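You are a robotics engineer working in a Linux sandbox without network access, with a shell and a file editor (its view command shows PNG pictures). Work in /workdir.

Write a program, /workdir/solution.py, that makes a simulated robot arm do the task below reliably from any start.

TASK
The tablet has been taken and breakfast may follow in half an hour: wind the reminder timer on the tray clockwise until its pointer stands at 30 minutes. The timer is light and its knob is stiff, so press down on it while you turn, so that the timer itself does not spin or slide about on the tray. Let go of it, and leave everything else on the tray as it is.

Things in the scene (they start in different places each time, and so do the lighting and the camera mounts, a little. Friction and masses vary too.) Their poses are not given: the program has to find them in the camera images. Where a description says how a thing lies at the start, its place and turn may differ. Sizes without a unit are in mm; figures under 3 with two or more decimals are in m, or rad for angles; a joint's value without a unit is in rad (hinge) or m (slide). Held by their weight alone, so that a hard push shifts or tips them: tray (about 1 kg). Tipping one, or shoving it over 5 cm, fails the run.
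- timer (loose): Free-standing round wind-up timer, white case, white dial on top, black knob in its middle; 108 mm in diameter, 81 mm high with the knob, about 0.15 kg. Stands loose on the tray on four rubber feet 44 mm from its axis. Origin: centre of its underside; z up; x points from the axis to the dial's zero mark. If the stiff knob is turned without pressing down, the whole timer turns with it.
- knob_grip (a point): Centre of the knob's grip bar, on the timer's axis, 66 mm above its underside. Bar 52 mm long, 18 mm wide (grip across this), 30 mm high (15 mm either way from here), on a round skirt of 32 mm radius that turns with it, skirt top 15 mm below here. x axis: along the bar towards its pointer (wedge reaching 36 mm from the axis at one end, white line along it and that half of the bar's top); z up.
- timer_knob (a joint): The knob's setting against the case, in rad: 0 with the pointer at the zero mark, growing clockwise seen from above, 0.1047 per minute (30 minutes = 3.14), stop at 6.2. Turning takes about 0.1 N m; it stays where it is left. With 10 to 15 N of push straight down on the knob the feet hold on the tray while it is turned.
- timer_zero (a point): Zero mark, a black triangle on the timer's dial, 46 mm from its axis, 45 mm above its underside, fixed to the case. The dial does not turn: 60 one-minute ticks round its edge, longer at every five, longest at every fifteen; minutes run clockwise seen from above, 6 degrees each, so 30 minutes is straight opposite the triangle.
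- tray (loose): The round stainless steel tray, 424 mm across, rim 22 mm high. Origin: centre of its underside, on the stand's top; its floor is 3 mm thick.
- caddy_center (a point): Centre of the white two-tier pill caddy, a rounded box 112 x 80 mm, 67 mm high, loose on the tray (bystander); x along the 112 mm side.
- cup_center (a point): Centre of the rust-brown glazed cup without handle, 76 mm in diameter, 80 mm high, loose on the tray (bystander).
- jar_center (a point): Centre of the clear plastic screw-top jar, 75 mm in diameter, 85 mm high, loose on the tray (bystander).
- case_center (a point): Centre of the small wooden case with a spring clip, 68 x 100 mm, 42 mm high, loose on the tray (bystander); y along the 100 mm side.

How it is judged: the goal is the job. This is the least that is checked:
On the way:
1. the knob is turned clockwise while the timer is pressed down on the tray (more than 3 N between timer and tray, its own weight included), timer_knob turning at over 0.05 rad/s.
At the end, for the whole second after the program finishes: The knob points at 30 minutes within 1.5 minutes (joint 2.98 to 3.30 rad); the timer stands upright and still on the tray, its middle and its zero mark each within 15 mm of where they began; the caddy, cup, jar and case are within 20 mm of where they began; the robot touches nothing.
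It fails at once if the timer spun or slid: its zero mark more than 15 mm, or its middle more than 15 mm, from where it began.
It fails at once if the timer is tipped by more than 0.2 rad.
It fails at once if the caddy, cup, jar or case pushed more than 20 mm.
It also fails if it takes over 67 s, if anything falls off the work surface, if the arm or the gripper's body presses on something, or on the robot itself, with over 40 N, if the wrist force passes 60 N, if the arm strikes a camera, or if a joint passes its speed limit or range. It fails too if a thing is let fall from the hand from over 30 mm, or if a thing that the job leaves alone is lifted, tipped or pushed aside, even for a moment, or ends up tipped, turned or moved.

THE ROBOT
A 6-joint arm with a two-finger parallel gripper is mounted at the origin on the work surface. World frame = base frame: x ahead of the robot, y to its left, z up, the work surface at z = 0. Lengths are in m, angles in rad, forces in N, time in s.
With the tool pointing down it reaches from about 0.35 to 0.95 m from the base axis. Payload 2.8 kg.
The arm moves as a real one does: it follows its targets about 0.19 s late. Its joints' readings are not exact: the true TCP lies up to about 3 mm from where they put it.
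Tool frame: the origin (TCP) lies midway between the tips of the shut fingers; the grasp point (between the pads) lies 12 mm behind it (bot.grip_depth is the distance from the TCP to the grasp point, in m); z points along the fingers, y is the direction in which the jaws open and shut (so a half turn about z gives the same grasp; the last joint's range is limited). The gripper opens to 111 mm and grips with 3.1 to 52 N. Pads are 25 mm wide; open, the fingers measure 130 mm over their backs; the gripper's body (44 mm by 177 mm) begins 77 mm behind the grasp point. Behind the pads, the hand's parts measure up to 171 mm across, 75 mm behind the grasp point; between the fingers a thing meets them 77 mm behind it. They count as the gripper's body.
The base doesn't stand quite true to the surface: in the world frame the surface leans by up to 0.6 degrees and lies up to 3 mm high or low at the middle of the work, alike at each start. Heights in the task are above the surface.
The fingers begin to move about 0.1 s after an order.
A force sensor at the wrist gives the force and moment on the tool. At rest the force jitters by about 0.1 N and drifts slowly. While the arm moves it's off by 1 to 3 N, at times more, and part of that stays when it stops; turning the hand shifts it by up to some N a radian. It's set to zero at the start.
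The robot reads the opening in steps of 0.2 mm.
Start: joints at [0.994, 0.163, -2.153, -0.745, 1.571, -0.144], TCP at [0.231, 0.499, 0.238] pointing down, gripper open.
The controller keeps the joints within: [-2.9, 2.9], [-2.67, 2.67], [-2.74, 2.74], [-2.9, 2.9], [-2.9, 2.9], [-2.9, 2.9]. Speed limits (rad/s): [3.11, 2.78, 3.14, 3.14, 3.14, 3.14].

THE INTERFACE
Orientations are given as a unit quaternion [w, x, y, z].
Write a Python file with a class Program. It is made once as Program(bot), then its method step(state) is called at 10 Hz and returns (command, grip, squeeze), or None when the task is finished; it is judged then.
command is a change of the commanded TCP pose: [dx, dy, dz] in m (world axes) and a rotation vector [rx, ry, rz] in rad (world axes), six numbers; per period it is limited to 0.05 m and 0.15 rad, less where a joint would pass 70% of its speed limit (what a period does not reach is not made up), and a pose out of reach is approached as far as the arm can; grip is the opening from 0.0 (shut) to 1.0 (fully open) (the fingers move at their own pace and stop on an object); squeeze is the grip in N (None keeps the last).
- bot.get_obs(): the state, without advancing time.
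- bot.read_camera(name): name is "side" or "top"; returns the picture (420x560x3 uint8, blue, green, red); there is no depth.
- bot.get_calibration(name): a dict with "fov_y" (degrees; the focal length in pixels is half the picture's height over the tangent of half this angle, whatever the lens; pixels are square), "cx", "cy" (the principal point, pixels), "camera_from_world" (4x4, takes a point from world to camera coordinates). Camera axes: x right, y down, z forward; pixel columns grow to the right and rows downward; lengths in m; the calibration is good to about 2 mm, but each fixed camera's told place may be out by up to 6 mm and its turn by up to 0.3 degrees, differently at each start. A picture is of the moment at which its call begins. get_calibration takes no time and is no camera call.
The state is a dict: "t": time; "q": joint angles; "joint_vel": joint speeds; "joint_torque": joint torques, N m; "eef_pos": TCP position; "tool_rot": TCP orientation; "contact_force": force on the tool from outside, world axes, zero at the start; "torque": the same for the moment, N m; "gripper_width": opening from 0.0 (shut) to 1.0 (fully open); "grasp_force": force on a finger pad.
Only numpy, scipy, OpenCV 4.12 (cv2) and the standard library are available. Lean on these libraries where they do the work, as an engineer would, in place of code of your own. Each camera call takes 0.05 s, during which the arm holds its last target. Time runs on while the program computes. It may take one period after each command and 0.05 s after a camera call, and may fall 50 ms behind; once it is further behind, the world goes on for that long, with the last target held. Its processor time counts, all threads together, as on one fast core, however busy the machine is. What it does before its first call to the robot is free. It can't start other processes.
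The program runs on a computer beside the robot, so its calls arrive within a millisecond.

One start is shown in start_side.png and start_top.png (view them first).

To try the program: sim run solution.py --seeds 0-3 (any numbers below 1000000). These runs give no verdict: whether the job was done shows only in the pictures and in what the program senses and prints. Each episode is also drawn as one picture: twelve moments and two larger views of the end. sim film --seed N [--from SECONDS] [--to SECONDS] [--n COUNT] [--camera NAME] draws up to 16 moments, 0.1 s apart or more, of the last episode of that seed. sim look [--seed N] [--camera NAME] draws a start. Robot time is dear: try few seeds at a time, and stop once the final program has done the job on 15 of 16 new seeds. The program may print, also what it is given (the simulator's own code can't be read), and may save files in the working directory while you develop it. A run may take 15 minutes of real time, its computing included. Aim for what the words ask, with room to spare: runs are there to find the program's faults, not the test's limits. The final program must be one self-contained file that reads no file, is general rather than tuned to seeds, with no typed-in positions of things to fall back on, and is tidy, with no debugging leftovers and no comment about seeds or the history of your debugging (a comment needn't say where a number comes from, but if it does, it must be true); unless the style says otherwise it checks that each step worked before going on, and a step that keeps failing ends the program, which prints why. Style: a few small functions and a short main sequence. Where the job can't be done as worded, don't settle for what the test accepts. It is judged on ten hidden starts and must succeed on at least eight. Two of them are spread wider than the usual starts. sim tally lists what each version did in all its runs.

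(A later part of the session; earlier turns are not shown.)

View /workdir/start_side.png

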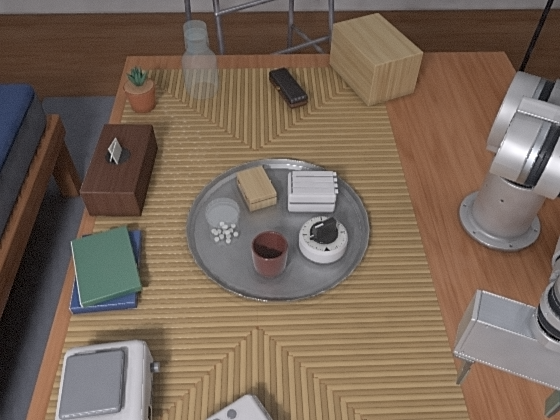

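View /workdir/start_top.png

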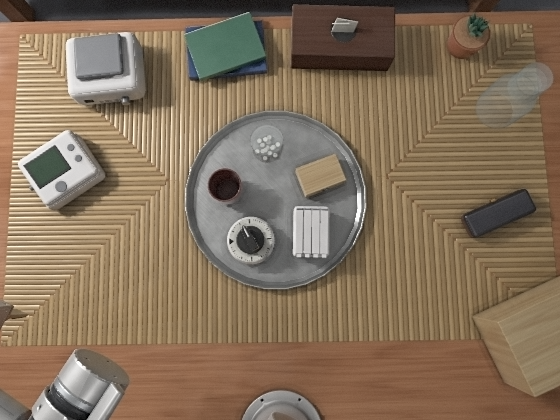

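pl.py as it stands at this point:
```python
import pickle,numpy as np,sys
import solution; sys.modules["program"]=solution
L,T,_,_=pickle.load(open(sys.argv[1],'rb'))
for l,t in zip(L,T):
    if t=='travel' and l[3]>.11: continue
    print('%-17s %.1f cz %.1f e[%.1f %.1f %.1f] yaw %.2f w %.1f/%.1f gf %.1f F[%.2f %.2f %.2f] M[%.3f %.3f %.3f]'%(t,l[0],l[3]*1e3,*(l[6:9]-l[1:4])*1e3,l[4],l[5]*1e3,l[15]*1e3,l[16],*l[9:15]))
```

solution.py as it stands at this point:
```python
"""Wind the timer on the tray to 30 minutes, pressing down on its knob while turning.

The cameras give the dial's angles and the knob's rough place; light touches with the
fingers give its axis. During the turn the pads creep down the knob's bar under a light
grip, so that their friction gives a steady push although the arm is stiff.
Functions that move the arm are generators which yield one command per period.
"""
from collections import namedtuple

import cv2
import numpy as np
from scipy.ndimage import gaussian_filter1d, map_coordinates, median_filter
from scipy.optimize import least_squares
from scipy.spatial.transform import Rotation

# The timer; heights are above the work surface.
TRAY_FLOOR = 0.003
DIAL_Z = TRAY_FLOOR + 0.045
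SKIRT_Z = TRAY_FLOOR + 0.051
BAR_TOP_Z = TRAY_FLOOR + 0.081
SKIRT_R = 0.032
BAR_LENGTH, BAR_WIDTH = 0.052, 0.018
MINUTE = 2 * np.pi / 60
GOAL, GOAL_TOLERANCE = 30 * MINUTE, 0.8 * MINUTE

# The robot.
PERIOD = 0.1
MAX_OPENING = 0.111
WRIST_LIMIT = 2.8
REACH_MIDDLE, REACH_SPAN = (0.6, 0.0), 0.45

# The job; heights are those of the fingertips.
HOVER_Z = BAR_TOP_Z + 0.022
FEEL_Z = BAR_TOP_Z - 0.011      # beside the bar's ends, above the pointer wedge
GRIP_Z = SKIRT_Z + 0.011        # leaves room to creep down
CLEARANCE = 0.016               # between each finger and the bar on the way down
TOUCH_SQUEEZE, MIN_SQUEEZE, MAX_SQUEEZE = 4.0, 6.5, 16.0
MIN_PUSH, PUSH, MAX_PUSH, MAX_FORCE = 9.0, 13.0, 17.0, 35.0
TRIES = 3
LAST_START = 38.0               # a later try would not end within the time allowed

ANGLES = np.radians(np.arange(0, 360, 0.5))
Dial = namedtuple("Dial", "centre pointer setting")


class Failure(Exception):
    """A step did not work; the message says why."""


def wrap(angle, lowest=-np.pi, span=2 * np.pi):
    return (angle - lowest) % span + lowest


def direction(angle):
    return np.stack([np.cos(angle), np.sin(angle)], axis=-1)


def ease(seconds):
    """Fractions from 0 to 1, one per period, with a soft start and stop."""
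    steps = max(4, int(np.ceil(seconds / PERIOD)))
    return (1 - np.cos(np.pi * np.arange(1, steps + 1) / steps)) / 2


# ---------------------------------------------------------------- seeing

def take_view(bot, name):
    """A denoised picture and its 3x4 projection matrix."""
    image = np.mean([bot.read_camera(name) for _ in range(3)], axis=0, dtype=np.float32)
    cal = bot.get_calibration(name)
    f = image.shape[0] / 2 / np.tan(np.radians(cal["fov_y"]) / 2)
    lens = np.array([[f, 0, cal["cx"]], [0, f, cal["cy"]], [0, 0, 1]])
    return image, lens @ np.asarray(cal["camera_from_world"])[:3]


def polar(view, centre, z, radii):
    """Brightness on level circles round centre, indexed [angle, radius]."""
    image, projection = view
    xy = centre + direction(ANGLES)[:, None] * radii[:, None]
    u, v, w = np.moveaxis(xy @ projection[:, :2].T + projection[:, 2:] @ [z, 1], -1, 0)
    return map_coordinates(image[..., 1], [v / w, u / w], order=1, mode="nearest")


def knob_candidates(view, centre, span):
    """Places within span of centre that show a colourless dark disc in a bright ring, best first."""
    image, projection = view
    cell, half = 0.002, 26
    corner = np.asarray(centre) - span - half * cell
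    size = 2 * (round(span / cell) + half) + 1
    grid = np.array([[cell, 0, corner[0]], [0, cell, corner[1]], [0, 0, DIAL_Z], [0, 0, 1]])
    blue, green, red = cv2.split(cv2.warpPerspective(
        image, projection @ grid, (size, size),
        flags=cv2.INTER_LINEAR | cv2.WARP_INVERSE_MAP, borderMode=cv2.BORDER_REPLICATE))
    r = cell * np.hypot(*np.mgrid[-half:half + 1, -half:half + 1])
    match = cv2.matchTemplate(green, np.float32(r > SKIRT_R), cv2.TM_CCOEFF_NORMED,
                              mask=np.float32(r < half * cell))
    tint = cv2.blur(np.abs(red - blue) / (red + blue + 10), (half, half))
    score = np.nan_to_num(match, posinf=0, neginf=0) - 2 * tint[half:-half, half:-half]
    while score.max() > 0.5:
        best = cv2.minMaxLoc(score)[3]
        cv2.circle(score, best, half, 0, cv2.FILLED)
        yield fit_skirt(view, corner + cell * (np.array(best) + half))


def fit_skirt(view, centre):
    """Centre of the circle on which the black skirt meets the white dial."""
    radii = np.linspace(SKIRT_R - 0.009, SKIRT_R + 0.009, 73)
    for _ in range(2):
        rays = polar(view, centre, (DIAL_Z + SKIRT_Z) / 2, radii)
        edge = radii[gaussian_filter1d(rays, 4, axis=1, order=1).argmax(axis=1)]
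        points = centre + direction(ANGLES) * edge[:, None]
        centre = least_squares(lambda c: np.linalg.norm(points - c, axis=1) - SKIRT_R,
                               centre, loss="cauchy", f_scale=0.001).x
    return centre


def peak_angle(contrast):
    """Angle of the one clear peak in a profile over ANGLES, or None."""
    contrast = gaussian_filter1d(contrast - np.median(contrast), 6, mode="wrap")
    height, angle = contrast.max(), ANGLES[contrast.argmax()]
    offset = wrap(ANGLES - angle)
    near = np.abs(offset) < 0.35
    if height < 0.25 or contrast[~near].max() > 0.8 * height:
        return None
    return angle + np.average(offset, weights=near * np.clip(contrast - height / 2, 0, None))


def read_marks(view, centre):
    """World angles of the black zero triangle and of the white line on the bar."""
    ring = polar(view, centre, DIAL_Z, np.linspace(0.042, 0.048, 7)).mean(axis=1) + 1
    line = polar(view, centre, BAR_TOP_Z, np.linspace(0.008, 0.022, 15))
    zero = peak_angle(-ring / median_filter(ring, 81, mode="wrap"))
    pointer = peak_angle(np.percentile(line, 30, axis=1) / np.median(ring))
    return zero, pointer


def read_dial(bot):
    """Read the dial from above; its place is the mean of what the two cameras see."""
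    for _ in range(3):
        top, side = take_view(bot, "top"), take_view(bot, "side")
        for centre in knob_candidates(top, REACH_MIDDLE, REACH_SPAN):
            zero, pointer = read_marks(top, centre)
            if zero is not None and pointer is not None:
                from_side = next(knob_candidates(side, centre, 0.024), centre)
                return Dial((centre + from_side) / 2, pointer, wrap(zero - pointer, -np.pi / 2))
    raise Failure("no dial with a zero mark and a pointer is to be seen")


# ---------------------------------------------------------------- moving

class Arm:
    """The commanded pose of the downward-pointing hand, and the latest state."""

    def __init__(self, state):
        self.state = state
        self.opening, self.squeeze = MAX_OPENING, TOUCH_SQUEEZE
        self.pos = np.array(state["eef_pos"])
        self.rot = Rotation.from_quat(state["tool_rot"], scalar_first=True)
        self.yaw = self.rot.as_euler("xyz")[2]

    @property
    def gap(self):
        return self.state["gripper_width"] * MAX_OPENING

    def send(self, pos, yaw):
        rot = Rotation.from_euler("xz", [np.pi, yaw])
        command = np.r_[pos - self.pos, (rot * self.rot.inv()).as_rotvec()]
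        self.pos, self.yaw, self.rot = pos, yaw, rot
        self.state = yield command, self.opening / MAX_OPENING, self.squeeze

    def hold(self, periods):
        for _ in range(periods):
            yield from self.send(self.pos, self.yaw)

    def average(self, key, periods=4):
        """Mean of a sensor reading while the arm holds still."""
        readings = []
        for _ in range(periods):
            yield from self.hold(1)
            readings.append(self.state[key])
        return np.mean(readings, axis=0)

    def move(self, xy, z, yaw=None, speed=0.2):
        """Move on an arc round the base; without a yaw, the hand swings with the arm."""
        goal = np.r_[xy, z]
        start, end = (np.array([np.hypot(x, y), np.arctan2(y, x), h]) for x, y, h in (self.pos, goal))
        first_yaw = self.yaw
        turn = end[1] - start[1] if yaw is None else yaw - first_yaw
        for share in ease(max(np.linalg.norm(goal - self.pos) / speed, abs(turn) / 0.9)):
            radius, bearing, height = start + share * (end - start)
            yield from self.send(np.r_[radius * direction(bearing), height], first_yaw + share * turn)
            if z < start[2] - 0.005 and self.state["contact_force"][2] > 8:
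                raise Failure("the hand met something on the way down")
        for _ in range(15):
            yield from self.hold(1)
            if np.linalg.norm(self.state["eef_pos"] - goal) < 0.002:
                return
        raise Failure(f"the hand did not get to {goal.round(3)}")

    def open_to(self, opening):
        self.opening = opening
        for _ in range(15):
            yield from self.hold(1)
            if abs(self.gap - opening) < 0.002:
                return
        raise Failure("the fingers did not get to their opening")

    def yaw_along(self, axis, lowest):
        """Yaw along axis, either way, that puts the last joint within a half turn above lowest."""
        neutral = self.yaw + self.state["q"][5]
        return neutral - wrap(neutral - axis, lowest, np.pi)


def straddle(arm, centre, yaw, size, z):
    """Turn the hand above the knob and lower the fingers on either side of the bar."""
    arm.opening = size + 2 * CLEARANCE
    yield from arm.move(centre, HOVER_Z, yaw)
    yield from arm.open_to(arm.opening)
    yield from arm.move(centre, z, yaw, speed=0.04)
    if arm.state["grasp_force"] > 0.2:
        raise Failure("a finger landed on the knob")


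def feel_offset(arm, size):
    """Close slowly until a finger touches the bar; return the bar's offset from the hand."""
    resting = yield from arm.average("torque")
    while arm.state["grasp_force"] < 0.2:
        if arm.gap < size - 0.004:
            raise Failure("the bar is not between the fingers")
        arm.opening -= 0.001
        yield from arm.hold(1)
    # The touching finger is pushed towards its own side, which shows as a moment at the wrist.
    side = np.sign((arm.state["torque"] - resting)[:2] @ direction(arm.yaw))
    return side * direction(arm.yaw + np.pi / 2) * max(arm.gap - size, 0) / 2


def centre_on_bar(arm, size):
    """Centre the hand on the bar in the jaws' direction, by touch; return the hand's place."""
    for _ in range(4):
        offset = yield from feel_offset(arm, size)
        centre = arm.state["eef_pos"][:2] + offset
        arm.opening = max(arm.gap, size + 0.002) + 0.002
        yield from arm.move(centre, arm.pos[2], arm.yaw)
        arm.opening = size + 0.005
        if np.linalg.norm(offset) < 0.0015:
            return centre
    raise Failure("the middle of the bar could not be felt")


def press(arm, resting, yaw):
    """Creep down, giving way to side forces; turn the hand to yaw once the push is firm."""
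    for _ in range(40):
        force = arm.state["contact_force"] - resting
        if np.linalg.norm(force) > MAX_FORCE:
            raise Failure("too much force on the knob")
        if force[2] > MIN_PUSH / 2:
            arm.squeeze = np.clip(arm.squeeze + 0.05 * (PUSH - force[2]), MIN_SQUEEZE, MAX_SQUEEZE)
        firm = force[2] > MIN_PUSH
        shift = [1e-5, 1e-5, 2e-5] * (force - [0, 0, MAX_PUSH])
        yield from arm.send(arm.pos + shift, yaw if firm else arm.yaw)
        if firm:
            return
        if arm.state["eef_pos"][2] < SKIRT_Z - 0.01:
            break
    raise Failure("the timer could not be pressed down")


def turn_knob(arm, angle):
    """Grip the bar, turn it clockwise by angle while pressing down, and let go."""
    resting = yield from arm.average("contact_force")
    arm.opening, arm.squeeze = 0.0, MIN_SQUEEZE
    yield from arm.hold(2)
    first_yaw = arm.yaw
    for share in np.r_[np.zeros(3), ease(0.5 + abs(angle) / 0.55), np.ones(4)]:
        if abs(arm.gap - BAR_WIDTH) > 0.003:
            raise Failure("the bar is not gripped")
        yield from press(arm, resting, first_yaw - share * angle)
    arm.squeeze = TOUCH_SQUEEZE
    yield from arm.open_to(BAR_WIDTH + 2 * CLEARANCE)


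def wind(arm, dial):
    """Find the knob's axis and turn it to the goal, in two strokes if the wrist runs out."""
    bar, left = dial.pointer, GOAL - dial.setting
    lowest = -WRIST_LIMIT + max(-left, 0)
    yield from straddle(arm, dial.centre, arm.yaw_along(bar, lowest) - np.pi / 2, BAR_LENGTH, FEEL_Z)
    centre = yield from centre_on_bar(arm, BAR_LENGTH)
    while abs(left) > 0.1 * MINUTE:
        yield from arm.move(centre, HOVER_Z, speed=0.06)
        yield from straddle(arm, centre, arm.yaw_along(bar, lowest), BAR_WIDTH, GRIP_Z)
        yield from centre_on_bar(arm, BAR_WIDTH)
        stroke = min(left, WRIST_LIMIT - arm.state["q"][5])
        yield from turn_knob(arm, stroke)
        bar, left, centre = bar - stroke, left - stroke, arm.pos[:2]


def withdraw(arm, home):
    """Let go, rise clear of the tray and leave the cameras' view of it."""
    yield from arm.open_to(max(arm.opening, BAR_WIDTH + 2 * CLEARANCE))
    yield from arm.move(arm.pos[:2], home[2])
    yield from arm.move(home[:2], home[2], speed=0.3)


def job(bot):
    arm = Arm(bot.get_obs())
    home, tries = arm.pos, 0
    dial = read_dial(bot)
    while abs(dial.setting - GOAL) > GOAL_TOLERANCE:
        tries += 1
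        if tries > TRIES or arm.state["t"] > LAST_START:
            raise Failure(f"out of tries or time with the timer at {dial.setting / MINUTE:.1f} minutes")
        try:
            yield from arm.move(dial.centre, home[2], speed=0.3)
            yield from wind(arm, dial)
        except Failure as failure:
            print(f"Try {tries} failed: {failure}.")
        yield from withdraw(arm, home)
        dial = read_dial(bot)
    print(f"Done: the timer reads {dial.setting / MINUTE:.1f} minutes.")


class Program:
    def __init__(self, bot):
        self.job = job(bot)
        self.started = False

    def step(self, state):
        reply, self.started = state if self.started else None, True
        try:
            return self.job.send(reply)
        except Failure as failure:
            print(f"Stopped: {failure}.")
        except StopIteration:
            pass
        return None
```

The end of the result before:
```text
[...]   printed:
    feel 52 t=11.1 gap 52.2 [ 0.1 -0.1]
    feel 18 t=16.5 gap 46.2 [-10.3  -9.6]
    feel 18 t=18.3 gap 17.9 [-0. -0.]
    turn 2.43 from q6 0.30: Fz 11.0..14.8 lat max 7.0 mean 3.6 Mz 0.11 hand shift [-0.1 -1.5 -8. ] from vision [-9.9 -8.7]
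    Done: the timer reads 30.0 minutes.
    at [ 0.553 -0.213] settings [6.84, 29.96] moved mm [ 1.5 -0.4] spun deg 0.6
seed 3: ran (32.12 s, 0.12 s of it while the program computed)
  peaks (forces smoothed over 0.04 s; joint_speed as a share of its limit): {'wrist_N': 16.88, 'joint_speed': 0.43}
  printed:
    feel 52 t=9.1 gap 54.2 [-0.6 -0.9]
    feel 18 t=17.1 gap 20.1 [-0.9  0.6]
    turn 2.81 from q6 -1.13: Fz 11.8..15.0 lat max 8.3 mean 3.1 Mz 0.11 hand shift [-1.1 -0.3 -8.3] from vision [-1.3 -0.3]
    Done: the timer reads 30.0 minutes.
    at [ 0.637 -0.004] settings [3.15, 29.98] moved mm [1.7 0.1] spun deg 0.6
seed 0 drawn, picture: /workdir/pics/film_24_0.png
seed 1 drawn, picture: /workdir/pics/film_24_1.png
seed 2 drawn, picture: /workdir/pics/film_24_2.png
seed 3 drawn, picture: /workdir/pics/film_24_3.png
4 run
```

```bash
cd /workdir; sed -i 's/^CLEARANCE = 0.016 /CLEARANCE = 0.020 /' solution.py; cat solution.py dbg_tail.py > dbg.py; sim run dbg.py --seeds 4-11 | grep -v drawn
cat > ev.py <<'E'
import sys,glob,pickle,solution;sys.modules['program']=solution
from solution import *
class B:
    def __init__(s,d): s.d=d
    def read_camera(s,n): return s.d[n][0]
    def get_calibration(s,n): return s.d[n][1]
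R=[]
for f in sorted(glob.glob('logs/*.pkl')):
    L,T,D,IM=pickle.load(open(f,'rb'));L=np.array(L)
    i=[k for k,t in enumerate(T) if t.startswith('turn_kno')][0];felt=L[i,6:8]
    b=B(IM[0]);vs=[take_view(b,n) for n in('top','side')]
    cs=[next(knob_candidates(v,D[0].centre,.024)) for v in vs]
    A=[];y=[]
    for v,c in zip(vs,cs):
        P=v[1];o=-np.linalg.solve(P[:,:3],P[:,3]);p=np.r_[c,DIAL_Z];d=(p-o)/np.linalg.norm(p-o);M=np.eye(3)-np.outer(d,d);A.append(M);y.append(M@p)
    x=np.linalg.solve(sum(A)+np.diag([0,0,1]),sum(y)+[0,0,DIAL_Z]);x2=np.linalg.solve(sum(A),sum(y))
    r=np.r_[cs[0]-felt,cs[1]-felt,(cs[0]+cs[1])/2-felt,x[:2]-felt,x2[:2]-felt,x2[2]-DIAL_Z]*1e3;R.append(r);print(felt.round(3),r.round(1))
np.set_printoptions(linewidth=200);print(np.mean(R,0).round(1));print(np.std(R,0).round(1))
E
python3 ev.py
```

```text
seed 4: ran (7.67 s, 0.07 s of it while the program computed)
  peaks (forces smoothed over 0.04 s; joint_speed as a share of its limit): {'wrist_N': 0.76, 'joint_speed': 0.31}
  printed:
    Try 1 failed: the hand did not get to [ 0.478 -0.113  0.238].
    Stopped: the hand did not get to [ 0.478 -0.113  0.238].
seed 5: ran (33.62 s, 0.12 s of it while the program computed)
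  peaks (forces smoothed over 0.04 s; joint_speed as a share of its limit): {'wrist_N': 16.49, 'joint_speed': 0.43}
  printed:
    feel 52 t=9.1 gap 58.1 [ 1.  -2.9]
    feel 52 t=10.6 gap 52.2 [ 0.  -0.1]
    feel 18 t=19.2 gap 21.2 [-1.5 -0.5]
    feel 18 t=20.7 gap 18.1 [-0.1 -0. ]
    turn 2.00 from q6 -1.77: Fz 11.5..14.6 lat max 8.6 mean 4.9 Mz 0.12 hand shift [-2.   0.3 -6.9] from vision [-0.1 -3. ]
    Done: the timer reads 29.8 minutes.
    at [0.581 0.161] settings [10.87, 29.76] moved mm [1.7 0.3] spun deg -1.3
seed 6: ran (8.27 s, 0.07 s of it while the program computed)
  peaks (forces smoothed over 0.04 s; joint_speed as a share of its limit): {'wrist_N': 0.64, 'joint_speed': 0.26}
  printed:
    Try 1 failed: the hand did not get to [ 0.629 -0.235  0.238].
    Stopped: the hand did not get to [ 0.629 -0.235  0.238].
seed 7: ran (33.21 s, 0.11 s of it while the program computed)
  peaks (forces smoothed over 0.04 s; joint_speed as a share of its limit): {'wrist_N': 15.72, 'joint_speed': 0.47}
  printed:
    feel 52 t=10.0 gap 52.2 [ 0.1 -0. ]
    feel 18 t=18.3 gap 25.2 [-2. -3.]
    feel 18 t=19.9 gap 18.1 [-0.  -0.1]
    turn 2.43 from q6 -2.63: Fz 11.6..15.3 lat max 8.0 mean 4.7 Mz 0.11 hand shift [-2.2 -1.3 -5.2] from vision [-1.4 -1.9]
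    Done: the timer reads 30.0 minutes.
    at [0.438 0.042] settings [6.8, 30.01] moved mm [0.2 0.5] spun deg 0.1
seed 8: ran (33.92 s, 0.12 s of it while the program computed)
  peaks (forces smoothed over 0.04 s; joint_speed as a share of its limit): {'wrist_N': 14.8, 'joint_speed': 0.43}
  printed:
    feel 52 t=10.5 gap 52.2 [0.1 0. ]
    feel 18 t=19.1 gap 21.2 [-0.4  1.6]
    feel 18 t=20.5 gap 19.2 [ 0.1 -0.6]
    turn 2.50 from q6 -0.06: Fz 11.6..15.0 lat max 6.9 mean 4.6 Mz 0.11 hand shift [-2.1 -0.9 -6.7] from vision [-0.1  2. ]
    Done: the timer reads 29.9 minutes.
    at [0.538 0.177] settings [6.16, 29.92] moved mm [1.  0.8] spun deg 0.3
seed 9: ran (33.32 s, 0.12 s of it while the program computed)
  peaks (forces smoothed over 0.04 s; joint_speed as a share of its limit): {'wrist_N': 13.68, 'joint_speed': 0.43}
  printed:
    feel 52 t=9.7 gap 64.1 [-6.1 -0.2]
    feel 52 t=11.4 gap 52.2 [0.1 0. ]
    feel 18 t=18.0 gap 42.2 [  0.4 -12.1]
    feel 18 t=19.7 gap 18.1 [ 0.  -0.1]
    turn 2.21 from q6 -0.35: Fz 11.3..14.4 lat max 3.5 mean 1.9 Mz 0.12 hand shift [-0.7  0.5 -6.7] from vision [ -5.4 -10.2]
    Done: the timer reads 30.0 minutes.
    at [ 0.577 -0.093] settings [8.94, 30.02] moved mm [0.5 1.4] spun deg 0.3
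seed 10: ran (50.13 s, 0.12 s of it while the program computed)
  peaks (forces smoothed over 0.04 s; joint_speed as a share of its limit): {'wrist_N': 14.25, 'joint_speed': 0.45}
  printed:
    feel 52 t=11.0 gap 58.1 [ 2.6 -1.6]
    feel 52 t=12.6 gap 52.2 [-0.1  0. ]
    feel 18 t=20.0 gap 33.2 [-4.  -6.4]
    feel 18 t=21.8 gap 18.1 [0.  0.1]
    turn 2.53 from q6 0.27: Fz 11.1..15.0 lat max 4.1 mean 2.1 Mz 0.10 hand shift [-0.3 -0.6 -8.2] from vision [-0.9 -7.2]
    feel 18 t=40.5 gap 18.1 [-0.   0.1]
    turn 0.05 from q6 -0.34: Fz 10.9..12.4 lat max 5.7 mean 5.3 Mz 0.10 hand shift [-0.6  0.  -3.5] from vision [-1.1 -7.6]
    Done: the timer reads 29.7 minutes.
    at [ 0.603 -0.087] settings [5.34, 29.71] moved mm [ 1.1 -0. ] spun deg -0.6
seed 11: ran (34.63 s, 0.13 s of it while the program computed)
  peaks (forces smoothed over 0.04 s; joint_speed as a share of its limit): {'wrist_N': 14.67, 'joint_speed': 0.43}
  printed:
    feel 52 t=10.2 gap 53.1 [ 0.4 -0.4]
    feel 18 t=18.7 gap 22.1 [-1.5 -1.4]
    feel 18 t=20.2 gap 18.1 [0. 0.]
    turn 2.65 from q6 -2.57: Fz 11.1..14.8 lat max 6.5 mean 3.6 Mz 0.11 hand shift [-1.6  0.  -7.8] from vision [-0.8 -0.8]
    Done: the timer reads 30.1 minutes.
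    at [ 0.498 -0.054] settings [4.72, 30.11] moved mm [1.3 0.7] spun deg 1.1
8 run
[0.437 0.04 ] [-0.4 -0.7  3.   4.   1.3  1.7  1.3  0.7  1.3 -0.6 -6.5]
[ 0.498 -0.055] [-5.1  1.1  6.8  0.6  0.8  0.9  0.9  0.5  1.1 -0.4 -3.6]
[0.518 0.111] [-3.4 10.2  0.4  2.7 -1.5  6.5 -1.6  7.6 -1.9  8.9  7.3]
[0.538 0.179] [ 2.4 -0.4 -2.  -4.7  0.2 -2.5  0.1 -2.  -0.2 -1.   6.8]
[ 0.543 -0.222] [  8.5   2.2  11.2  15.1   9.9   8.7  10.1   5.   11.3  -0.8 -15.1]
[ 0.572 -0.103] [  7.7   3.6   3.2  16.8   5.4  10.2   5.7   7.2   6.8   3.4 -12.8]
[0.581 0.158] [-0.8  2.   0.4  3.7 -0.2  2.9 -0.1  2.7  0.1  2.3 -2.5]
[0.6   0.029] [ 4.9  2.4 -2.7  7.   1.1  4.7  1.2  3.9  1.4  3.3 -2.7]
[ 0.602 -0.094] [  1.2   1.4   0.7  13.2   1.    7.3   1.4   4.5   2.6   0.7 -13.1]
[ 0.636 -0.005] [ 1.7 -1.   1.1  2.4  1.4  0.7  1.5 -0.1  2.  -1.  -3.7]
[ 1.7  2.1  2.2  6.1  1.9  4.1  2.   3.   2.4  1.5 -4.6]
[4.2 3.1 3.9 6.5 3.1 3.8 3.2 3.  3.6 3.  7.3]
```

```bash
cd /workdir; python3 pl.py logs/0.581_0.161.pkl | grep turn_kno | cut -c18- | awk 'NR%2'; cat > wz.py <<'E'
from solution import *
import pickle,glob
class B:
    def __init__(s,d): s.d=d;s.i=0
    def read_camera(s,n): s.i+=1; return s.d[n]['img'][s.i%4]
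    def get_calibration(s,n): return s.d[n]['cal']
zs=np.arange(.05,.09,.001)
for f in sorted(glob.glob('data/*.pkl')):
    b=B(pickle.load(open(f,'rb')));d=read_dial(b);v=take_view(b,'side');c=next(knob_candidates(v,d.centre,.024));i=int(round(np.degrees(d.pointer)*2))%720
    if abs(np.cos(d.pointer))>.5 and np.sin(d.pointer)>-.1: print(round(np.degrees(d.pointer)),[int(polar(v,c,z,np.linspace(.028,.032,4))[i].mean()) for z in zs])
E
python3 wz.py
```

```text
 21.3 cz 65.0 e[0.3 0.1 0.7] yaw 1.91 w 23.0/22.1 gf 0.0 F[0.26 -0.50 0.28] M[-0.047 -0.010 0.025]
 21.5 cz 65.0 e[0.3 0.1 0.6] yaw 1.91 w 23.0/23.0 gf 0.0 F[0.01 -0.26 0.13] M[-0.032 -0.002 0.016]
 21.7 cz 65.0 e[0.3 -0.1 0.7] yaw 1.91 w 0.0/23.0 gf 0.0 F[0.17 -0.26 0.45] M[-0.051 -0.009 0.018]
 21.9 cz 64.7 e[0.3 -0.1 1.0] yaw 1.91 w 0.0/17.9 gf 6.5 F[0.00 -0.32 0.24] M[-0.040 0.053 0.028]
 22.1 cz 64.0 e[0.3 -0.1 1.7] yaw 1.91 w 0.0/17.9 gf 6.5 F[-0.19 -0.50 0.49] M[-0.053 0.014 0.070]
 22.3 cz 63.3 e[0.9 -0.0 2.9] yaw 1.91 w 0.0/17.9 gf 6.5 F[0.21 -0.13 -1.12] M[-0.015 -0.001 0.016]
 22.5 cz 62.5 e[1.4 0.1 4.1] yaw 1.91 w 0.0/17.9 gf 6.5 F[0.22 -0.09 -1.19] M[-0.023 0.008 0.036]
 22.7 cz 61.9 e[1.5 0.1 3.3] yaw 1.91 w 0.0/17.9 gf 6.5 F[-4.87 -1.32 13.56] M[-0.330 1.056 0.053]
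 22.9 cz 61.8 e[1.6 0.1 3.0] yaw 1.91 w 0.0/17.9 gf 6.5 F[-5.34 -1.96 13.75] M[-0.364 1.150 0.047]
 23.1 cz 61.6 e[1.8 0.1 3.1] yaw 1.90 w 0.0/17.9 gf 6.5 F[-6.81 -2.25 14.90] M[-0.452 1.469 0.050]
 23.3 cz 61.5 e[2.0 0.1 3.1] yaw 1.88 w 0.0/18.1 gf 6.5 F[-6.31 -2.17 14.05] M[-0.402 1.248 0.111]
 23.5 cz 61.4 e[2.1 0.2 3.2] yaw 1.84 w 0.0/18.1 gf 6.5 F[-6.09 -1.75 12.26] M[-0.350 1.381 0.115]
 23.7 cz 61.2 e[2.3 0.2 3.3] yaw 1.77 w 0.0/18.1 gf 6.6 F[-8.18 -2.26 12.34] M[-0.398 1.552 0.119]
 23.9 cz 61.0 e[2.4 0.3 3.4] yaw 1.69 w 0.0/18.1 gf 6.7 F[-7.30 -1.65 12.35] M[-0.352 1.443 0.111]
 24.1 cz 60.8 e[2.5 0.3 3.5] yaw 1.59 w 0.0/18.1 gf 6.7 F[-5.39 -2.36 13.28] M[-0.385 1.151 0.114]
 24.3 cz 60.7 e[2.6 0.3 3.5] yaw 1.47 w 0.0/18.1 gf 6.6 F[-5.50 -1.95 13.77] M[-0.315 1.135 0.151]
 24.5 cz 60.5 e[2.6 0.4 3.6] yaw 1.34 w 0.0/18.1 gf 6.6 F[-3.98 -0.98 12.04] M[-0.196 1.005 0.112]
 24.7 cz 60.4 e[2.7 0.4 3.7] yaw 1.20 w 0.0/18.1 gf 6.7 F[-4.20 -1.04 13.33] M[-0.144 0.970 0.133]
 24.9 cz 60.2 e[2.7 0.4 3.7] yaw 1.05 w 0.0/18.1 gf 6.6 F[-3.46 -1.33 12.90] M[-0.012 0.852 0.122]
 25.1 cz 60.1 e[2.8 0.4 3.8] yaw 0.91 w 0.0/18.1 gf 6.6 F[-3.64 0.97 12.19] M[0.133 0.835 0.135]
 25.3 cz 59.9 e[2.9 0.4 3.8] yaw 0.76 w 0.0/18.1 gf 6.7 F[-3.06 0.98 13.11] M[0.259 0.803 0.143]
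 25.5 cz 59.7 e[2.9 0.4 3.9] yaw 0.61 w 0.0/18.1 gf 6.6 F[-2.76 1.21 13.50] M[0.379 0.787 0.115]
 25.7 cz 59.6 e[3.0 0.4 4.0] yaw 0.47 w 0.0/18.1 gf 6.6 F[-2.28 1.95 14.26] M[0.438 0.782 0.125]
 25.9 cz 59.4 e[3.0 0.3 3.9] yaw 0.34 w 0.0/18.1 gf 6.5 F[-1.84 2.59 14.40] M[0.596 0.520 0.113]
 26.1 cz 59.3 e[3.1 0.3 3.9] yaw 0.22 w 0.0/18.1 gf 6.5 F[-3.09 2.12 13.57] M[0.600 0.459 0.123]
 26.3 cz 59.2 e[3.2 0.2 4.0] yaw 0.12 w 0.0/18.1 gf 6.5 F[-3.15 2.76 12.34] M[0.530 0.630 0.110]
 26.5 cz 59.0 e[3.3 0.2 4.1] yaw 0.04 w 0.0/17.9 gf 6.6 F[-2.26 2.62 12.38] M[0.598 0.508 0.116]
 26.7 cz 58.8 e[3.4 0.1 4.2] yaw -0.03 w 0.0/17.9 gf 6.6 F[-2.70 2.84 13.69] M[0.487 0.617 0.100]
 26.9 cz 58.6 e[3.4 0.1 4.1] yaw -0.07 w 0.0/17.9 gf 6.6 F[-0.77 2.92 13.80] M[0.571 0.231 0.112]
 27.1 cz 58.5 e[3.5 -0.0 4.2] yaw -0.09 w 0.0/17.9 gf 6.5 F[-0.84 1.46 11.77] M[0.462 0.303 0.097]
 27.3 cz 58.3 e[3.5 -0.1 4.2] yaw -0.10 w 0.0/17.9 gf 6.6 F[-0.98 2.33 12.37] M[0.465 0.162 0.095]
 27.5 cz 58.2 e[3.6 -0.1 4.3] yaw -0.10 w 0.0/17.9 gf 6.6 F[-1.73 1.78 13.46] M[0.419 0.389 0.098]
 27.7 cz 58.1 e[3.5 -0.1 3.9] yaw -0.10 w 58.0/18.1 gf 4.0 F[1.61 2.42 8.23] M[0.574 -0.343 0.060]
 27.9 cz 58.1 e[1.6 -0.7 1.7] yaw -0.10 w 58.0/37.4 gf 0.0 F[0.24 -0.22 -0.43] M[-0.031 -0.011 -0.027]
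 28.1 cz 58.1 e[1.4 -0.9 1.4] yaw -0.10 w 58.0/56.8 gf 0.0 F[0.07 -0.55 0.15] M[-0.005 0.007 0.015]
133 [39, 53, 70, 90, 111, 130, 147, 158, 158, 149, 130, 105, 80, 62, 51, 47, 46, 49, 53, 59, 63, 67, 69, 71, 72, 72, 71, 70, 68, 66, 64, 61, 58, 57, 58, 58, 59, 61, 65, 67]
14 [68, 78, 94, 110, 128, 147, 165, 181, 187, 177, 156, 134, 110, 92, 76, 63, 57, 56, 56, 57, 59, 63, 67, 71, 75, 78, 80, 83, 87, 90, 94, 99, 106, 112, 119, 127, 134, 142, 147, 148]
182 [54, 56, 60, 64, 71, 82, 93, 104, 110, 115, 120, 124, 124, 124, 124, 129, 133, 138, 142, 145, 148, 151, 151, 152, 152, 151, 150, 149, 145, 138, 130, 123, 110, 97, 83, 82, 87, 92, 97, 101]
55 [91, 107, 124, 140, 151, 162, 166, 171, 169, 165, 153, 140, 126, 110, 94, 80, 68, 61, 55, 52, 50, 51, 52, 52, 53, 54, 55, 55, 55, 54, 54, 54, 54, 54, 57, 61, 67, 75, 84, 95]
```

```bash
cd /workdir; python3 - <<'E'
s=open('solution.py').read()
def rep(a,b):
    global s
    assert s.count(a)==1,a
    s=s.replace(a,b)
rep("BAR_TOP_Z - 0.011 ","BAR_TOP_Z - 0.013 ")
rep("SKIRT_Z + 0.011 ","SKIRT_Z + 0.012 ")
rep("CLEARANCE = 0.020","CLEARANCE = 0.018")
rep("MAX_OPENING = 0.111\n","MAX_STEP = 0.045\nMAX_OPENING = 0.111\n")
rep('''def read_dial(bot):
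    """Read the dial from above; its place is the mean of what the two cameras see."""
''','''def triangulate(sightings):
    """Place nearest to the rays of all (view, centre) pairs, drawn weakly to the dial's height."""
    rows, values = [[0, 0, 0.5]], [0.5 * DIAL_Z]
    for (_, projection), centre in sightings:
        point = np.r_[centre, DIAL_Z]
        ray = point + np.linalg.solve(projection[:, :3], projection[:, 3])
        across = np.eye(3) - np.outer(ray, ray) / (ray @ ray)
        rows.extend(across)
        values.extend(across @ point)
    return np.linalg.lstsq(np.array(rows), np.array(values), rcond=None)[0][:2]


def read_dial(bot):
    """Read the dial from above, and place it with both cameras if both see it."""
''')
rep('''                from_side = next(knob_candidates(side, centre, 0.024), centre)
                return Dial((centre + from_side) / 2, pointer, wrap(zero - pointer, -np.pi / 2))
''','''                second = next(knob_candidates(side, centre, 0.024), None)
                if second is not None:
                    centre = triangulate([(top, centre), (side, second)])
                return Dial(centre, pointer, wrap(zero - pointer, -np.pi / 2))
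''')
rep('''        command = np.r_[pos - self.pos, (rot * self.rot.inv()).as_rotvec()]
        self.pos, self.yaw, self.rot = pos, yaw, rot
''','''        step = (pos - self.pos) * MAX_STEP / max(np.linalg.norm(pos - self.pos), MAX_STEP)
        command = np.r_[step, (rot * self.rot.inv()).as_rotvec()]
        self.pos, self.yaw, self.rot = self.pos + step, yaw, rot
''')
rep('''        for share in ease(max(np.linalg.norm(goal - self.pos) / speed, abs(turn) / 0.9)):
''','''        length = np.linalg.norm((end - start) * [1, max(start[0], end[0]), 1])
        for share in ease(max(length / speed, abs(turn) / 0.9)):
''')
rep('''            yield from self.hold(1)
            if np.linalg.norm(self.state["eef_pos"] - goal) < 0.002:
                return
        raise''','''            yield from self.send(goal, self.yaw)
            if np.linalg.norm(self.state["eef_pos"] - goal) < 0.002:
                return
        self.pos = np.array(self.state["eef_pos"])
        raise''')
rep("speed=0.2):","speed=0.25):")
s=s.replace(", speed=0.3)",")")
rep("arm.move(arm.pos[:2], home[2])","arm.move(arm.pos[:2], home[2], speed=0.15)")
rep('''    arm.opening, arm.squeeze = 0.0, MIN_SQUEEZE
    yield from arm.hold(2)
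''','''    # Close while already sinking: joints that start from rest would jog the timer.
    for opening in [arm.opening] * 3 + [0.0] * 2:
        arm.opening, arm.squeeze = opening, MIN_SQUEEZE
        yield from arm.send(arm.pos - [0, 0, 0.0008], arm.yaw)
''')
rep("while abs(left) > 0.1 * MINUTE","while abs(left) > 0.3 * MINUTE")
open('solution.py','w').write(s)
E
cat solution.py dbg_tail.py > dbg.py; rm logs/*; sim run dbg.py --seeds 4-7 | grep -v drawn; ls logs;  python3 pl.py logs/0.58*.pkl | grep turn_kno | cut -c18- | head -24
```

```text
seed 4: ran (35.73 s, 0.13 s of it while the program computed)
  peaks (forces smoothed over 0.04 s; joint_speed as a share of its limit): {'wrist_N': 14.7, 'joint_speed': 0.43}
  printed:
    feel 52 t=10.1 gap 57.0 [ 1.  -2.3]
    feel 52 t=11.6 gap 52.2 [ 0.  -0.1]
    feel 18 t=19.7 gap 22.1 [-1.9 -0.8]
    feel 18 t=21.2 gap 18.1 [0.1 0. ]
    turn 2.38 from q6 -2.38: Fz 10.8..13.9 lat max 7.0 mean 4.1 Mz 0.11 hand shift [-1.2  0.7 -8.7] from vision [-0.2 -1. ]
    Done: the timer reads 29.7 minutes.
    at [ 0.478 -0.115] settings [7.3, 29.72] moved mm [1.3 1.2] spun deg -1.1
seed 5: ran (33.03 s, 0.13 s of it while the program computed)
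  peaks (forces smoothed over 0.04 s; joint_speed as a share of its limit): {'wrist_N': 15.94, 'joint_speed': 0.43}
  printed:
    feel 52 t=9.1 gap 57.3 [ 0.9 -2.5]
    feel 52 t=10.6 gap 52.2 [ 0.  -0.1]
    feel 18 t=18.7 gap 22.1 [-1.9 -0.7]
    feel 18 t=20.2 gap 18.1 [0.1 0. ]
    turn 2.00 from q6 -1.77: Fz 10.3..14.4 lat max 9.5 mean 7.5 Mz 0.12 hand shift [-3.5  0.2 -8.2] from vision [-0.3 -2.6]
    Done: the timer reads 29.7 minutes.
    at [0.581 0.161] settings [10.87, 29.74] moved mm [1.5 0.4] spun deg -1.3
seed 6: ran (36.63 s, 0.12 s of it while the program computed)
  peaks (forces smoothed over 0.04 s; joint_speed as a share of its limit): {'wrist_N': 14.89, 'joint_speed': 0.43}
  printed:
    feel 52 t=11.0 gap 56.2 [-0.1 -2.1]
    feel 52 t=12.5 gap 52.2 [0.  0.1]
    feel 18 t=20.8 gap 20.1 [-1.1  0. ]
    turn 2.47 from q6 -2.03: Fz 10.1..15.1 lat max 7.3 mean 4.1 Mz 0.11 hand shift [-0.7 -1.1 -9.8] from vision [-1.2  0.2]
    Done: the timer reads 30.2 minutes.
    at [ 0.629 -0.238] settings [6.45, 30.18] moved mm [ 2.3 -0.1] spun deg 1.5
seed 7: ran (33.72 s, 0.12 s of it while the program computed)
  peaks (forces smoothed over 0.04 s; joint_speed as a share of its limit): {'wrist_N': 15.75, 'joint_speed': 0.43}
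  printed:
    feel 52 t=10.1 gap 53.1 [-0.4  0.3]
    feel 18 t=18.3 gap 22.1 [-1.2 -1.7]
    feel 18 t=19.8 gap 18.1 [-0.  -0.1]
    turn 2.43 from q6 -2.63: Fz 12.2..15.5 lat max 8.4 mean 4.8 Mz 0.11 hand shift [-2.2 -1.3 -7.9] from vision [-1.1 -0.3]
    Done: the timer reads 30.0 minutes.
    at [0.438 0.04 ] settings [6.8, 29.99] moved mm [0.7 0.6] spun deg 0.1
4 run
0.438_0.040.pkl
0.478_-0.115.pkl
0.581_0.161.pkl
0.629_-0.238.pkl
 20.8 cz 66.0 e[-0.1 -0.0 0.6] yaw 1.91 w 23.0/22.1 gf 0.0 F[0.15 -0.17 0.11] M[-0.026 0.017 0.019]
 20.9 cz 66.0 e[-0.0 -0.0 0.6] yaw 1.91 w 23.0/22.8 gf 0.0 F[0.02 -0.19 -0.06] M[-0.021 -0.002 0.005]
 21.0 cz 66.0 e[-0.0 -0.0 0.6] yaw 1.91 w 23.0/23.0 gf 0.0 F[-0.03 -0.17 0.12] M[-0.025 0.008 0.003]
 21.1 cz 66.0 e[-0.0 -0.0 0.7] yaw 1.91 w 23.0/23.0 gf 0.0 F[0.09 -0.23 0.17] M[-0.033 0.020 0.002]
 21.2 cz 65.2 e[-0.1 0.0 1.4] yaw 1.91 w 23.0/23.0 gf 0.0 F[0.10 -0.22 0.15] M[-0.030 0.002 0.025]
 21.3 cz 64.4 e[-0.0 -0.0 2.2] yaw 1.91 w 23.0/23.0 gf 0.0 F[0.09 -0.23 0.07] M[-0.023 -0.004 0.014]
 21.4 cz 63.6 e[-0.0 -0.1 3.0] yaw 1.91 w 23.0/23.0 gf 0.0 F[0.32 0.27 0.46] M[-0.013 0.023 0.010]
 21.5 cz 62.8 e[0.7 -0.1 4.5] yaw 1.91 w 0.0/23.0 gf 0.0 F[0.33 -0.16 0.01] M[-0.005 -0.013 0.010]
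 21.6 cz 62.0 e[0.9 -0.0 4.8] yaw 1.91 w 0.0/18.1 gf 6.5 F[-7.04 -0.20 11.25] M[-0.063 1.434 0.060]
 21.7 cz 61.9 e[0.9 -0.1 3.7] yaw 1.91 w 0.0/17.9 gf 6.6 F[-7.30 -1.25 12.58] M[-0.275 1.523 0.080]
 21.8 cz 61.8 e[1.1 -0.1 3.2] yaw 1.91 w 0.0/17.9 gf 6.6 F[-6.19 -2.30 12.95] M[-0.401 1.336 0.096]
 21.9 cz 61.7 e[1.1 -0.0 3.1] yaw 1.91 w 0.0/17.9 gf 6.7 F[-7.21 -2.08 13.30] M[-0.434 1.611 0.091]
 22.0 cz 61.6 e[1.2 -0.0 3.2] yaw 1.90 w 0.0/17.9 gf 6.6 F[-7.14 -2.22 12.89] M[-0.369 1.547 0.103]
 22.1 cz 61.6 e[1.3 0.0 3.2] yaw 1.90 w 0.0/18.1 gf 6.7 F[-7.78 -2.03 13.34] M[-0.384 1.662 0.134]
 22.2 cz 61.5 e[1.5 0.1 3.3] yaw 1.88 w 0.0/18.1 gf 6.7 F[-7.89 -1.82 13.45] M[-0.344 1.748 0.108]
 22.3 cz 61.4 e[1.6 0.1 3.4] yaw 1.86 w 0.0/18.1 gf 6.6 F[-7.54 -1.45 13.66] M[-0.303 1.648 0.131]
 22.4 cz 61.3 e[1.7 0.1 3.4] yaw 1.84 w 0.0/18.1 gf 6.6 F[-7.95 -1.43 13.80] M[-0.291 1.725 0.097]
 22.5 cz 61.3 e[1.9 0.1 3.5] yaw 1.81 w 0.0/18.1 gf 6.6 F[-7.73 -1.34 12.95] M[-0.278 1.674 0.154]
 22.6 cz 61.2 e[2.0 0.1 3.6] yaw 1.77 w 0.0/18.1 gf 6.6 F[-7.52 -1.86 12.37] M[-0.197 1.636 0.120]
 22.7 cz 61.1 e[2.2 0.2 3.7] yaw 1.73 w 0.0/18.1 gf 6.6 F[-8.34 -0.72 13.38] M[-0.227 1.795 0.149]
 22.8 cz 61.0 e[2.3 0.2 3.8] yaw 1.69 w 0.0/18.1 gf 6.6 F[-7.87 -1.42 13.59] M[-0.280 1.793 0.123]
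 22.9 cz 60.9 e[2.4 0.2 3.8] yaw 1.64 w 0.0/18.1 gf 6.6 F[-6.64 -1.43 10.64] M[-0.156 1.357 0.151]
 23.0 cz 60.8 e[2.7 0.2 4.0] yaw 1.59 w 0.0/18.1 gf 6.7 F[-8.19 -0.86 12.28] M[-0.193 1.705 0.129]
 23.1 cz 60.7 e[2.8 0.2 4.1] yaw 1.53 w 0.0/18.1 gf 6.8 F[-7.34 -1.29 11.78] M[-0.263 1.684 0.152]
```

```bash
cd /workdir; sed -i 's/shift = \[1e-5, 1e-5, 2e-5\]/shift = [4e-5, 4e-5, 2e-5]/' solution.py; cat solution.py dbg_tail.py > dbg.py; sim run dbg.py --seeds 5-6 | grep -v -e drawn -e feel;  python3 pl.py logs/0.58*.pkl | grep turn_kno | cut -c18- | awk 'NR%2';  python3 pl.py logs/0.629*.pkl | grep turn_kno | cut -c18- | awk 'NR%2'
```

```text
seed 5: ran (33.22 s, 0.12 s of it while the program computed)
  peaks (forces smoothed over 0.04 s; joint_speed as a share of its limit): {'wrist_N': 16.6, 'joint_speed': 0.43}
  printed:
    turn 2.00 from q6 -1.77: Fz 0.2..16.4 lat max 8.4 mean 4.4 Mz 0.12 hand shift [-2.9  3.9 -8.7] from vision [-0.3 -2.6]
    Done: the timer reads 29.8 minutes.
    at [0.581 0.161] settings [10.87, 29.77] moved mm [1.7 0.3] spun deg -1.4
seed 6: ran (36.82 s, 0.12 s of it while the program computed)
  peaks (forces smoothed over 0.04 s; joint_speed as a share of its limit): {'wrist_N': 15.62, 'joint_speed': 0.43}
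  printed:
    turn 2.47 from q6 -2.03: Fz 8.4..14.9 lat max 7.6 mean 4.5 Mz 0.11 hand shift [  0.   -6.1 -10. ] from vision [-1.2  0.2]
    Done: the timer reads 30.2 minutes.
    at [ 0.629 -0.238] settings [6.45, 30.19] moved mm [0.8 0.7] spun deg 1.8
2 run
 20.8 cz 66.0 e[-0.1 -0.0 0.6] yaw 1.91 w 23.0/22.1 gf 0.0 F[0.15 -0.17 0.11] M[-0.026 0.017 0.019]
 21.0 cz 66.0 e[-0.0 -0.0 0.6] yaw 1.91 w 23.0/23.0 gf 0.0 F[-0.03 -0.17 0.12] M[-0.025 0.008 0.003]
 21.2 cz 65.2 e[-0.1 0.0 1.4] yaw 1.91 w 23.0/23.0 gf 0.0 F[0.10 -0.22 0.15] M[-0.030 0.002 0.025]
 21.4 cz 63.6 e[-0.0 -0.1 3.0] yaw 1.91 w 23.0/23.0 gf 0.0 F[0.32 0.27 0.46] M[-0.013 0.023 0.010]
 21.6 cz 62.0 e[0.9 -0.0 4.8] yaw 1.91 w 0.0/18.1 gf 6.5 F[-7.04 -0.20 11.25] M[-0.063 1.434 0.060]
 21.8 cz 61.8 e[1.5 -0.1 3.2] yaw 1.91 w 0.0/17.9 gf 6.6 F[-6.69 -2.30 12.94] M[-0.405 1.440 0.094]
 22.0 cz 61.6 e[2.2 0.1 3.4] yaw 1.90 w 0.0/18.1 gf 6.7 F[-7.21 -2.23 10.37] M[-0.367 1.593 0.066]
 22.2 cz 61.1 e[2.7 0.3 3.8] yaw 1.90 w 0.0/18.1 gf 6.8 F[-5.41 -0.57 9.33] M[-0.098 1.221 0.103]
 22.4 cz 60.9 e[3.6 0.4 3.9] yaw 1.86 w 0.0/18.1 gf 7.1 F[-8.35 -0.84 14.36] M[-0.169 1.817 0.097]
 22.6 cz 60.8 e[4.4 0.4 4.1] yaw 1.81 w 0.0/18.1 gf 7.0 F[-7.41 -1.21 11.68] M[-0.064 1.664 0.120]
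 22.8 cz 60.5 e[4.5 0.4 4.4] yaw 1.73 w 0.0/18.1 gf 7.2 F[-0.85 0.05 8.05] M[-0.009 0.344 0.112]
 23.0 cz 60.1 e[4.5 0.4 4.9] yaw 1.73 w 0.0/17.9 gf 7.8 F[1.15 0.19 4.23] M[0.028 -0.197 0.115]
 23.2 cz 59.8 e[4.7 0.4 5.0] yaw 1.69 w 0.0/18.1 gf 7.9 F[-4.75 -0.88 15.33] M[-0.143 0.939 0.130]
 23.4 cz 59.7 e[5.0 0.4 5.0] yaw 1.59 w 0.0/18.1 gf 7.6 F[-3.51 -1.24 15.58] M[-0.095 0.748 0.125]
 23.6 cz 59.6 e[5.1 0.5 5.0] yaw 1.47 w 0.0/18.1 gf 7.4 F[-1.82 -0.33 12.89] M[-0.025 0.196 0.104]
 23.8 cz 59.4 e[5.1 0.4 5.2] yaw 1.34 w 0.0/18.1 gf 7.5 F[0.02 0.06 10.77] M[-0.016 -0.077 0.134]
 24.0 cz 59.2 e[5.1 0.4 5.5] yaw 1.20 w 0.0/18.1 gf 7.7 F[-0.17 -0.07 10.92] M[0.022 -0.102 0.105]
 24.2 cz 59.0 e[5.2 0.4 5.3] yaw 1.05 w 0.0/18.1 gf 7.8 F[-2.86 0.15 16.03] M[0.193 0.571 0.110]
 24.4 cz 58.9 e[5.4 0.4 5.2] yaw 0.91 w 0.0/18.1 gf 7.5 F[-3.51 0.81 14.87] M[0.338 0.630 0.121]
 24.6 cz 58.8 e[5.4 0.3 5.3] yaw 0.76 w 0.0/18.1 gf 7.4 F[1.32 2.07 11.28] M[0.554 -0.182 0.119]
 24.8 cz 58.6 e[5.4 0.0 5.4] yaw 0.61 w 0.0/18.1 gf 7.5 F[-0.11 3.29 14.50] M[0.651 0.197 0.126]
 25.0 cz 58.5 e[5.3 -0.2 5.3] yaw 0.47 w 0.0/18.1 gf 7.4 F[-0.44 3.69 16.45] M[0.821 0.227 0.132]
 25.2 cz 58.4 e[5.3 -0.5 5.2] yaw 0.34 w 0.0/18.1 gf 7.1 F[-0.06 3.44 14.65] M[1.025 0.118 0.133]
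 25.4 cz 58.3 e[5.2 -0.9 5.1] yaw 0.22 w 0.0/18.1 gf 7.0 F[0.16 5.75 14.53] M[1.226 0.021 0.092]
 25.6 cz 58.2 e[5.1 -1.3 5.0] yaw 0.12 w 0.0/18.1 gf 6.8 F[1.19 7.27 14.59] M[1.413 -0.101 0.131]
 25.8 cz 58.1 e[4.8 -1.9 4.8] yaw 0.04 w 0.0/18.1 gf 6.7 F[1.29 6.38 14.63] M[1.334 -0.214 0.129]
 26.0 cz 58.0 e[4.6 -2.5 4.7] yaw -0.03 w 0.0/18.1 gf 6.6 F[1.84 5.50 14.05] M[1.248 -0.401 0.106]
 26.2 cz 57.9 e[4.3 -2.9 4.4] yaw -0.07 w 0.0/18.1 gf 6.5 F[1.70 5.59 13.16] M[1.193 -0.499 0.132]
 26.4 cz 57.7 e[4.1 -3.5 4.3] yaw -0.09 w 0.0/18.1 gf 6.5 F[3.13 5.99 13.57] M[1.176 -0.545 0.086]
 26.6 cz 57.6 e[3.4 -3.6 3.9] yaw -0.10 w 0.0/18.1 gf 6.5 F[4.58 1.20 12.39] M[0.230 -0.777 0.092]
 26.8 cz 57.4 e[2.9 -3.6 3.6] yaw -0.10 w 0.0/17.9 gf 6.6 F[4.01 0.70 12.37] M[0.167 -0.698 0.106]
 27.0 cz 57.3 e[2.3 -3.6 3.0] yaw -0.10 w 54.0/18.1 gf 4.0 F[2.64 0.88 7.70] M[0.208 -0.485 0.042]
 27.2 cz 57.3 e[1.2 -2.2 1.4] yaw -0.10 w 54.0/37.4 gf 0.0 F[0.58 -0.26 0.33] M[-0.021 -0.012 -0.020]
 27.4 cz 57.3 e[0.2 -0.5 0.8] yaw -0.10 w 54.0/53.5 gf 0.0 F[0.20 -0.24 -0.29] M[-0.025 -0.008 0.000]
 21.4 cz 66.0 e[-0.2 0.6 -0.8] yaw 1.54 w 23.0/22.1 gf 0.0 F[-0.29 -0.03 0.15] M[-0.003 0.001 -0.009]
 21.6 cz 66.0 e[-0.2 0.6 -0.8] yaw 1.54 w 23.0/23.0 gf 0.0 F[-0.13 -0.19 0.28] M[-0.015 0.002 0.006]
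 21.8 cz 65.2 e[-0.2 0.6 -0.1] yaw 1.54 w 23.0/23.0 gf 0.0 F[-0.24 0.01 0.28] M[-0.015 -0.004 -0.005]
 22.0 cz 63.6 e[0.3 0.3 2.2] yaw 1.54 w 23.0/23.0 gf 0.0 F[-0.37 0.21 0.08] M[-0.007 -0.001 0.010]
 22.2 cz 62.0 e[0.9 0.0 4.4] yaw 1.54 w 0.0/17.9 gf 6.5 F[-0.28 0.84 -1.14] M[0.066 -0.036 -0.014]
 22.4 cz 61.4 e[1.5 -0.4 4.3] yaw 1.54 w 0.0/17.9 gf 6.5 F[-5.06 1.33 11.45] M[0.261 0.965 -0.045]
 22.6 cz 61.2 e[2.1 -0.5 4.1] yaw 1.54 w 0.0/17.9 gf 6.7 F[-5.62 1.51 11.88] M[0.316 1.111 -0.049]
 22.8 cz 60.9 e[2.5 -0.7 4.4] yaw 1.54 w 0.0/17.9 gf 6.9 F[-3.42 1.13 11.14] M[0.196 0.647 -0.039]
 23.0 cz 60.6 e[2.6 -0.7 4.6] yaw 1.52 w 0.0/17.9 gf 7.2 F[-0.50 0.02 9.12] M[-0.115 0.075 0.087]
 23.2 cz 60.3 e[2.6 -0.6 5.0] yaw 1.52 w 0.0/17.9 gf 7.6 F[0.74 -1.15 7.28] M[-0.213 -0.211 0.085]
 23.4 cz 60.0 e[2.7 -0.7 5.1] yaw 1.51 w 0.0/17.9 gf 8.1 F[-3.40 1.07 14.28] M[0.161 0.609 0.044]
 23.6 cz 59.9 e[2.9 -0.8 5.0] yaw 1.46 w 0.0/18.1 gf 7.9 F[-2.48 0.96 14.18] M[0.152 0.500 0.104]
 23.8 cz 59.7 e[3.2 -0.9 5.2] yaw 1.39 w 0.0/18.1 gf 7.9 F[-3.11 1.19 13.22] M[0.237 0.549 0.102]
 24.0 cz 59.6 e[3.3 -0.9 5.3] yaw 1.31 w 0.0/18.1 gf 7.8 F[2.18 -0.98 10.44] M[-0.144 -0.378 0.113]
 24.2 cz 59.3 e[3.1 -0.9 5.6] yaw 1.21 w 0.0/17.9 gf 8.1 F[3.16 -1.65 8.61] M[-0.324 -0.700 0.105]
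 24.4 cz 59.0 e[3.0 -0.9 5.6] yaw 1.16 w 0.0/18.1 gf 8.4 F[2.29 0.16 14.49] M[-0.038 -0.371 0.110]
 24.6 cz 58.9 e[2.8 -0.9 5.6] yaw 1.04 w 0.0/18.1 gf 8.3 F[3.74 -0.94 14.24] M[-0.193 -0.702 0.099]
 24.8 cz 58.8 e[2.5 -0.8 5.4] yaw 0.91 w 0.0/18.1 gf 8.2 F[3.71 -2.82 15.15] M[-0.533 -1.005 0.087]
 25.0 cz 58.7 e[2.0 -0.6 5.1] yaw 0.77 w 0.0/18.1 gf 8.0 F[5.80 -4.04 14.47] M[-0.718 -0.975 0.121]
 25.2 cz 58.6 e[1.2 -0.2 4.5] yaw 0.62 w 0.0/18.1 gf 7.9 F[5.44 -2.94 12.97] M[-0.829 -0.897 0.128]
 25.4 cz 58.4 e[0.6 0.1 4.0] yaw 0.47 w 0.0/18.1 gf 7.8 F[3.38 -3.65 14.41] M[-0.758 -0.681 0.115]
 25.6 cz 58.3 e[-0.0 0.4 3.5] yaw 0.31 w 0.0/17.9 gf 7.8 F[5.04 -5.74 12.18] M[-0.909 -0.849 0.103]
 25.8 cz 58.1 e[-0.6 0.8 3.1] yaw 0.16 w 0.0/17.9 gf 7.9 F[3.65 -5.34 12.69] M[-0.972 -0.708 0.112]
 26.0 cz 57.9 e[-0.6 1.0 2.9] yaw 0.01 w 0.0/17.9 gf 7.9 F[-0.47 -3.85 13.84] M[-0.612 0.181 0.104]
 26.2 cz 57.8 e[-0.5 1.1 2.7] yaw -0.14 w 0.0/17.9 gf 7.8 F[-0.56 -4.22 12.37] M[-0.665 0.193 0.117]
 26.4 cz 57.6 e[-0.5 1.4 2.7] yaw -0.28 w 0.0/17.9 gf 7.9 F[0.05 -4.12 10.80] M[-0.900 0.046 0.129]
 26.6 cz 57.4 e[-0.7 1.6 2.6] yaw -0.41 w 0.0/17.9 gf 8.0 F[1.57 -5.32 12.74] M[-0.940 -0.188 0.109]
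 26.8 cz 57.2 e[-0.5 1.8 2.5] yaw -0.53 w 0.0/17.9 gf 8.1 F[-2.36 -3.17 14.66] M[-0.686 0.528 0.117]
 27.0 cz 57.1 e[-0.4 2.1 2.3] yaw -0.64 w 0.0/17.9 gf 8.0 F[-1.56 -4.14 12.04] M[-0.849 0.408 0.102]
 27.2 cz 56.9 e[-0.3 2.4 2.4] yaw -0.73 w 0.0/17.9 gf 8.0 F[-1.36 -4.33 13.34] M[-0.862 0.459 0.121]
 27.4 cz 56.8 e[-0.2 2.8 2.3] yaw -0.80 w 0.0/17.9 gf 7.9 F[-2.68 -5.30 14.52] M[-0.880 0.445 0.108]
 27.6 cz 56.7 e[-0.1 3.1 2.3] yaw -0.86 w 0.0/17.9 gf 7.8 F[-2.45 -4.92 13.66] M[-0.967 0.512 0.112]
 27.8 cz 56.6 e[-0.0 3.6 2.3] yaw -0.90 w 0.0/17.9 gf 7.8 F[-2.36 -5.83 14.39] M[-1.046 0.557 0.112]
 28.0 cz 56.4 e[0.1 4.0 2.2] yaw -0.92 w 0.0/17.9 gf 7.7 F[-2.48 -5.82 12.69] M[-0.986 0.481 0.124]
 28.2 cz 56.2 e[0.2 4.5 2.2] yaw -0.92 w 0.0/17.9 gf 7.8 F[-2.00 -5.27 13.58] M[-0.983 0.444 0.119]
 28.4 cz 56.1 e[0.3 5.0 2.0] yaw -0.92 w 0.0/17.9 gf 7.8 F[-1.05 -4.41 12.50] M[-0.896 0.308 0.114]
 28.6 cz 56.0 e[0.1 5.4 1.5] yaw -0.92 w 54.0/17.9 gf 4.0 F[-0.55 -2.67 6.64] M[-0.456 0.080 0.091]
 28.8 cz 56.0 e[-0.1 5.2 0.0] yaw -0.92 w 54.0/37.4 gf 0.0 F[-0.17 -0.13 -0.33] M[-0.005 0.010 0.010]
 29.0 cz 56.0 e[0.5 1.4 0.9] yaw -0.92 w 54.0/53.5 gf 0.0 F[-0.37 -0.05 -0.16] M[-0.038 -0.012 0.011]
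```

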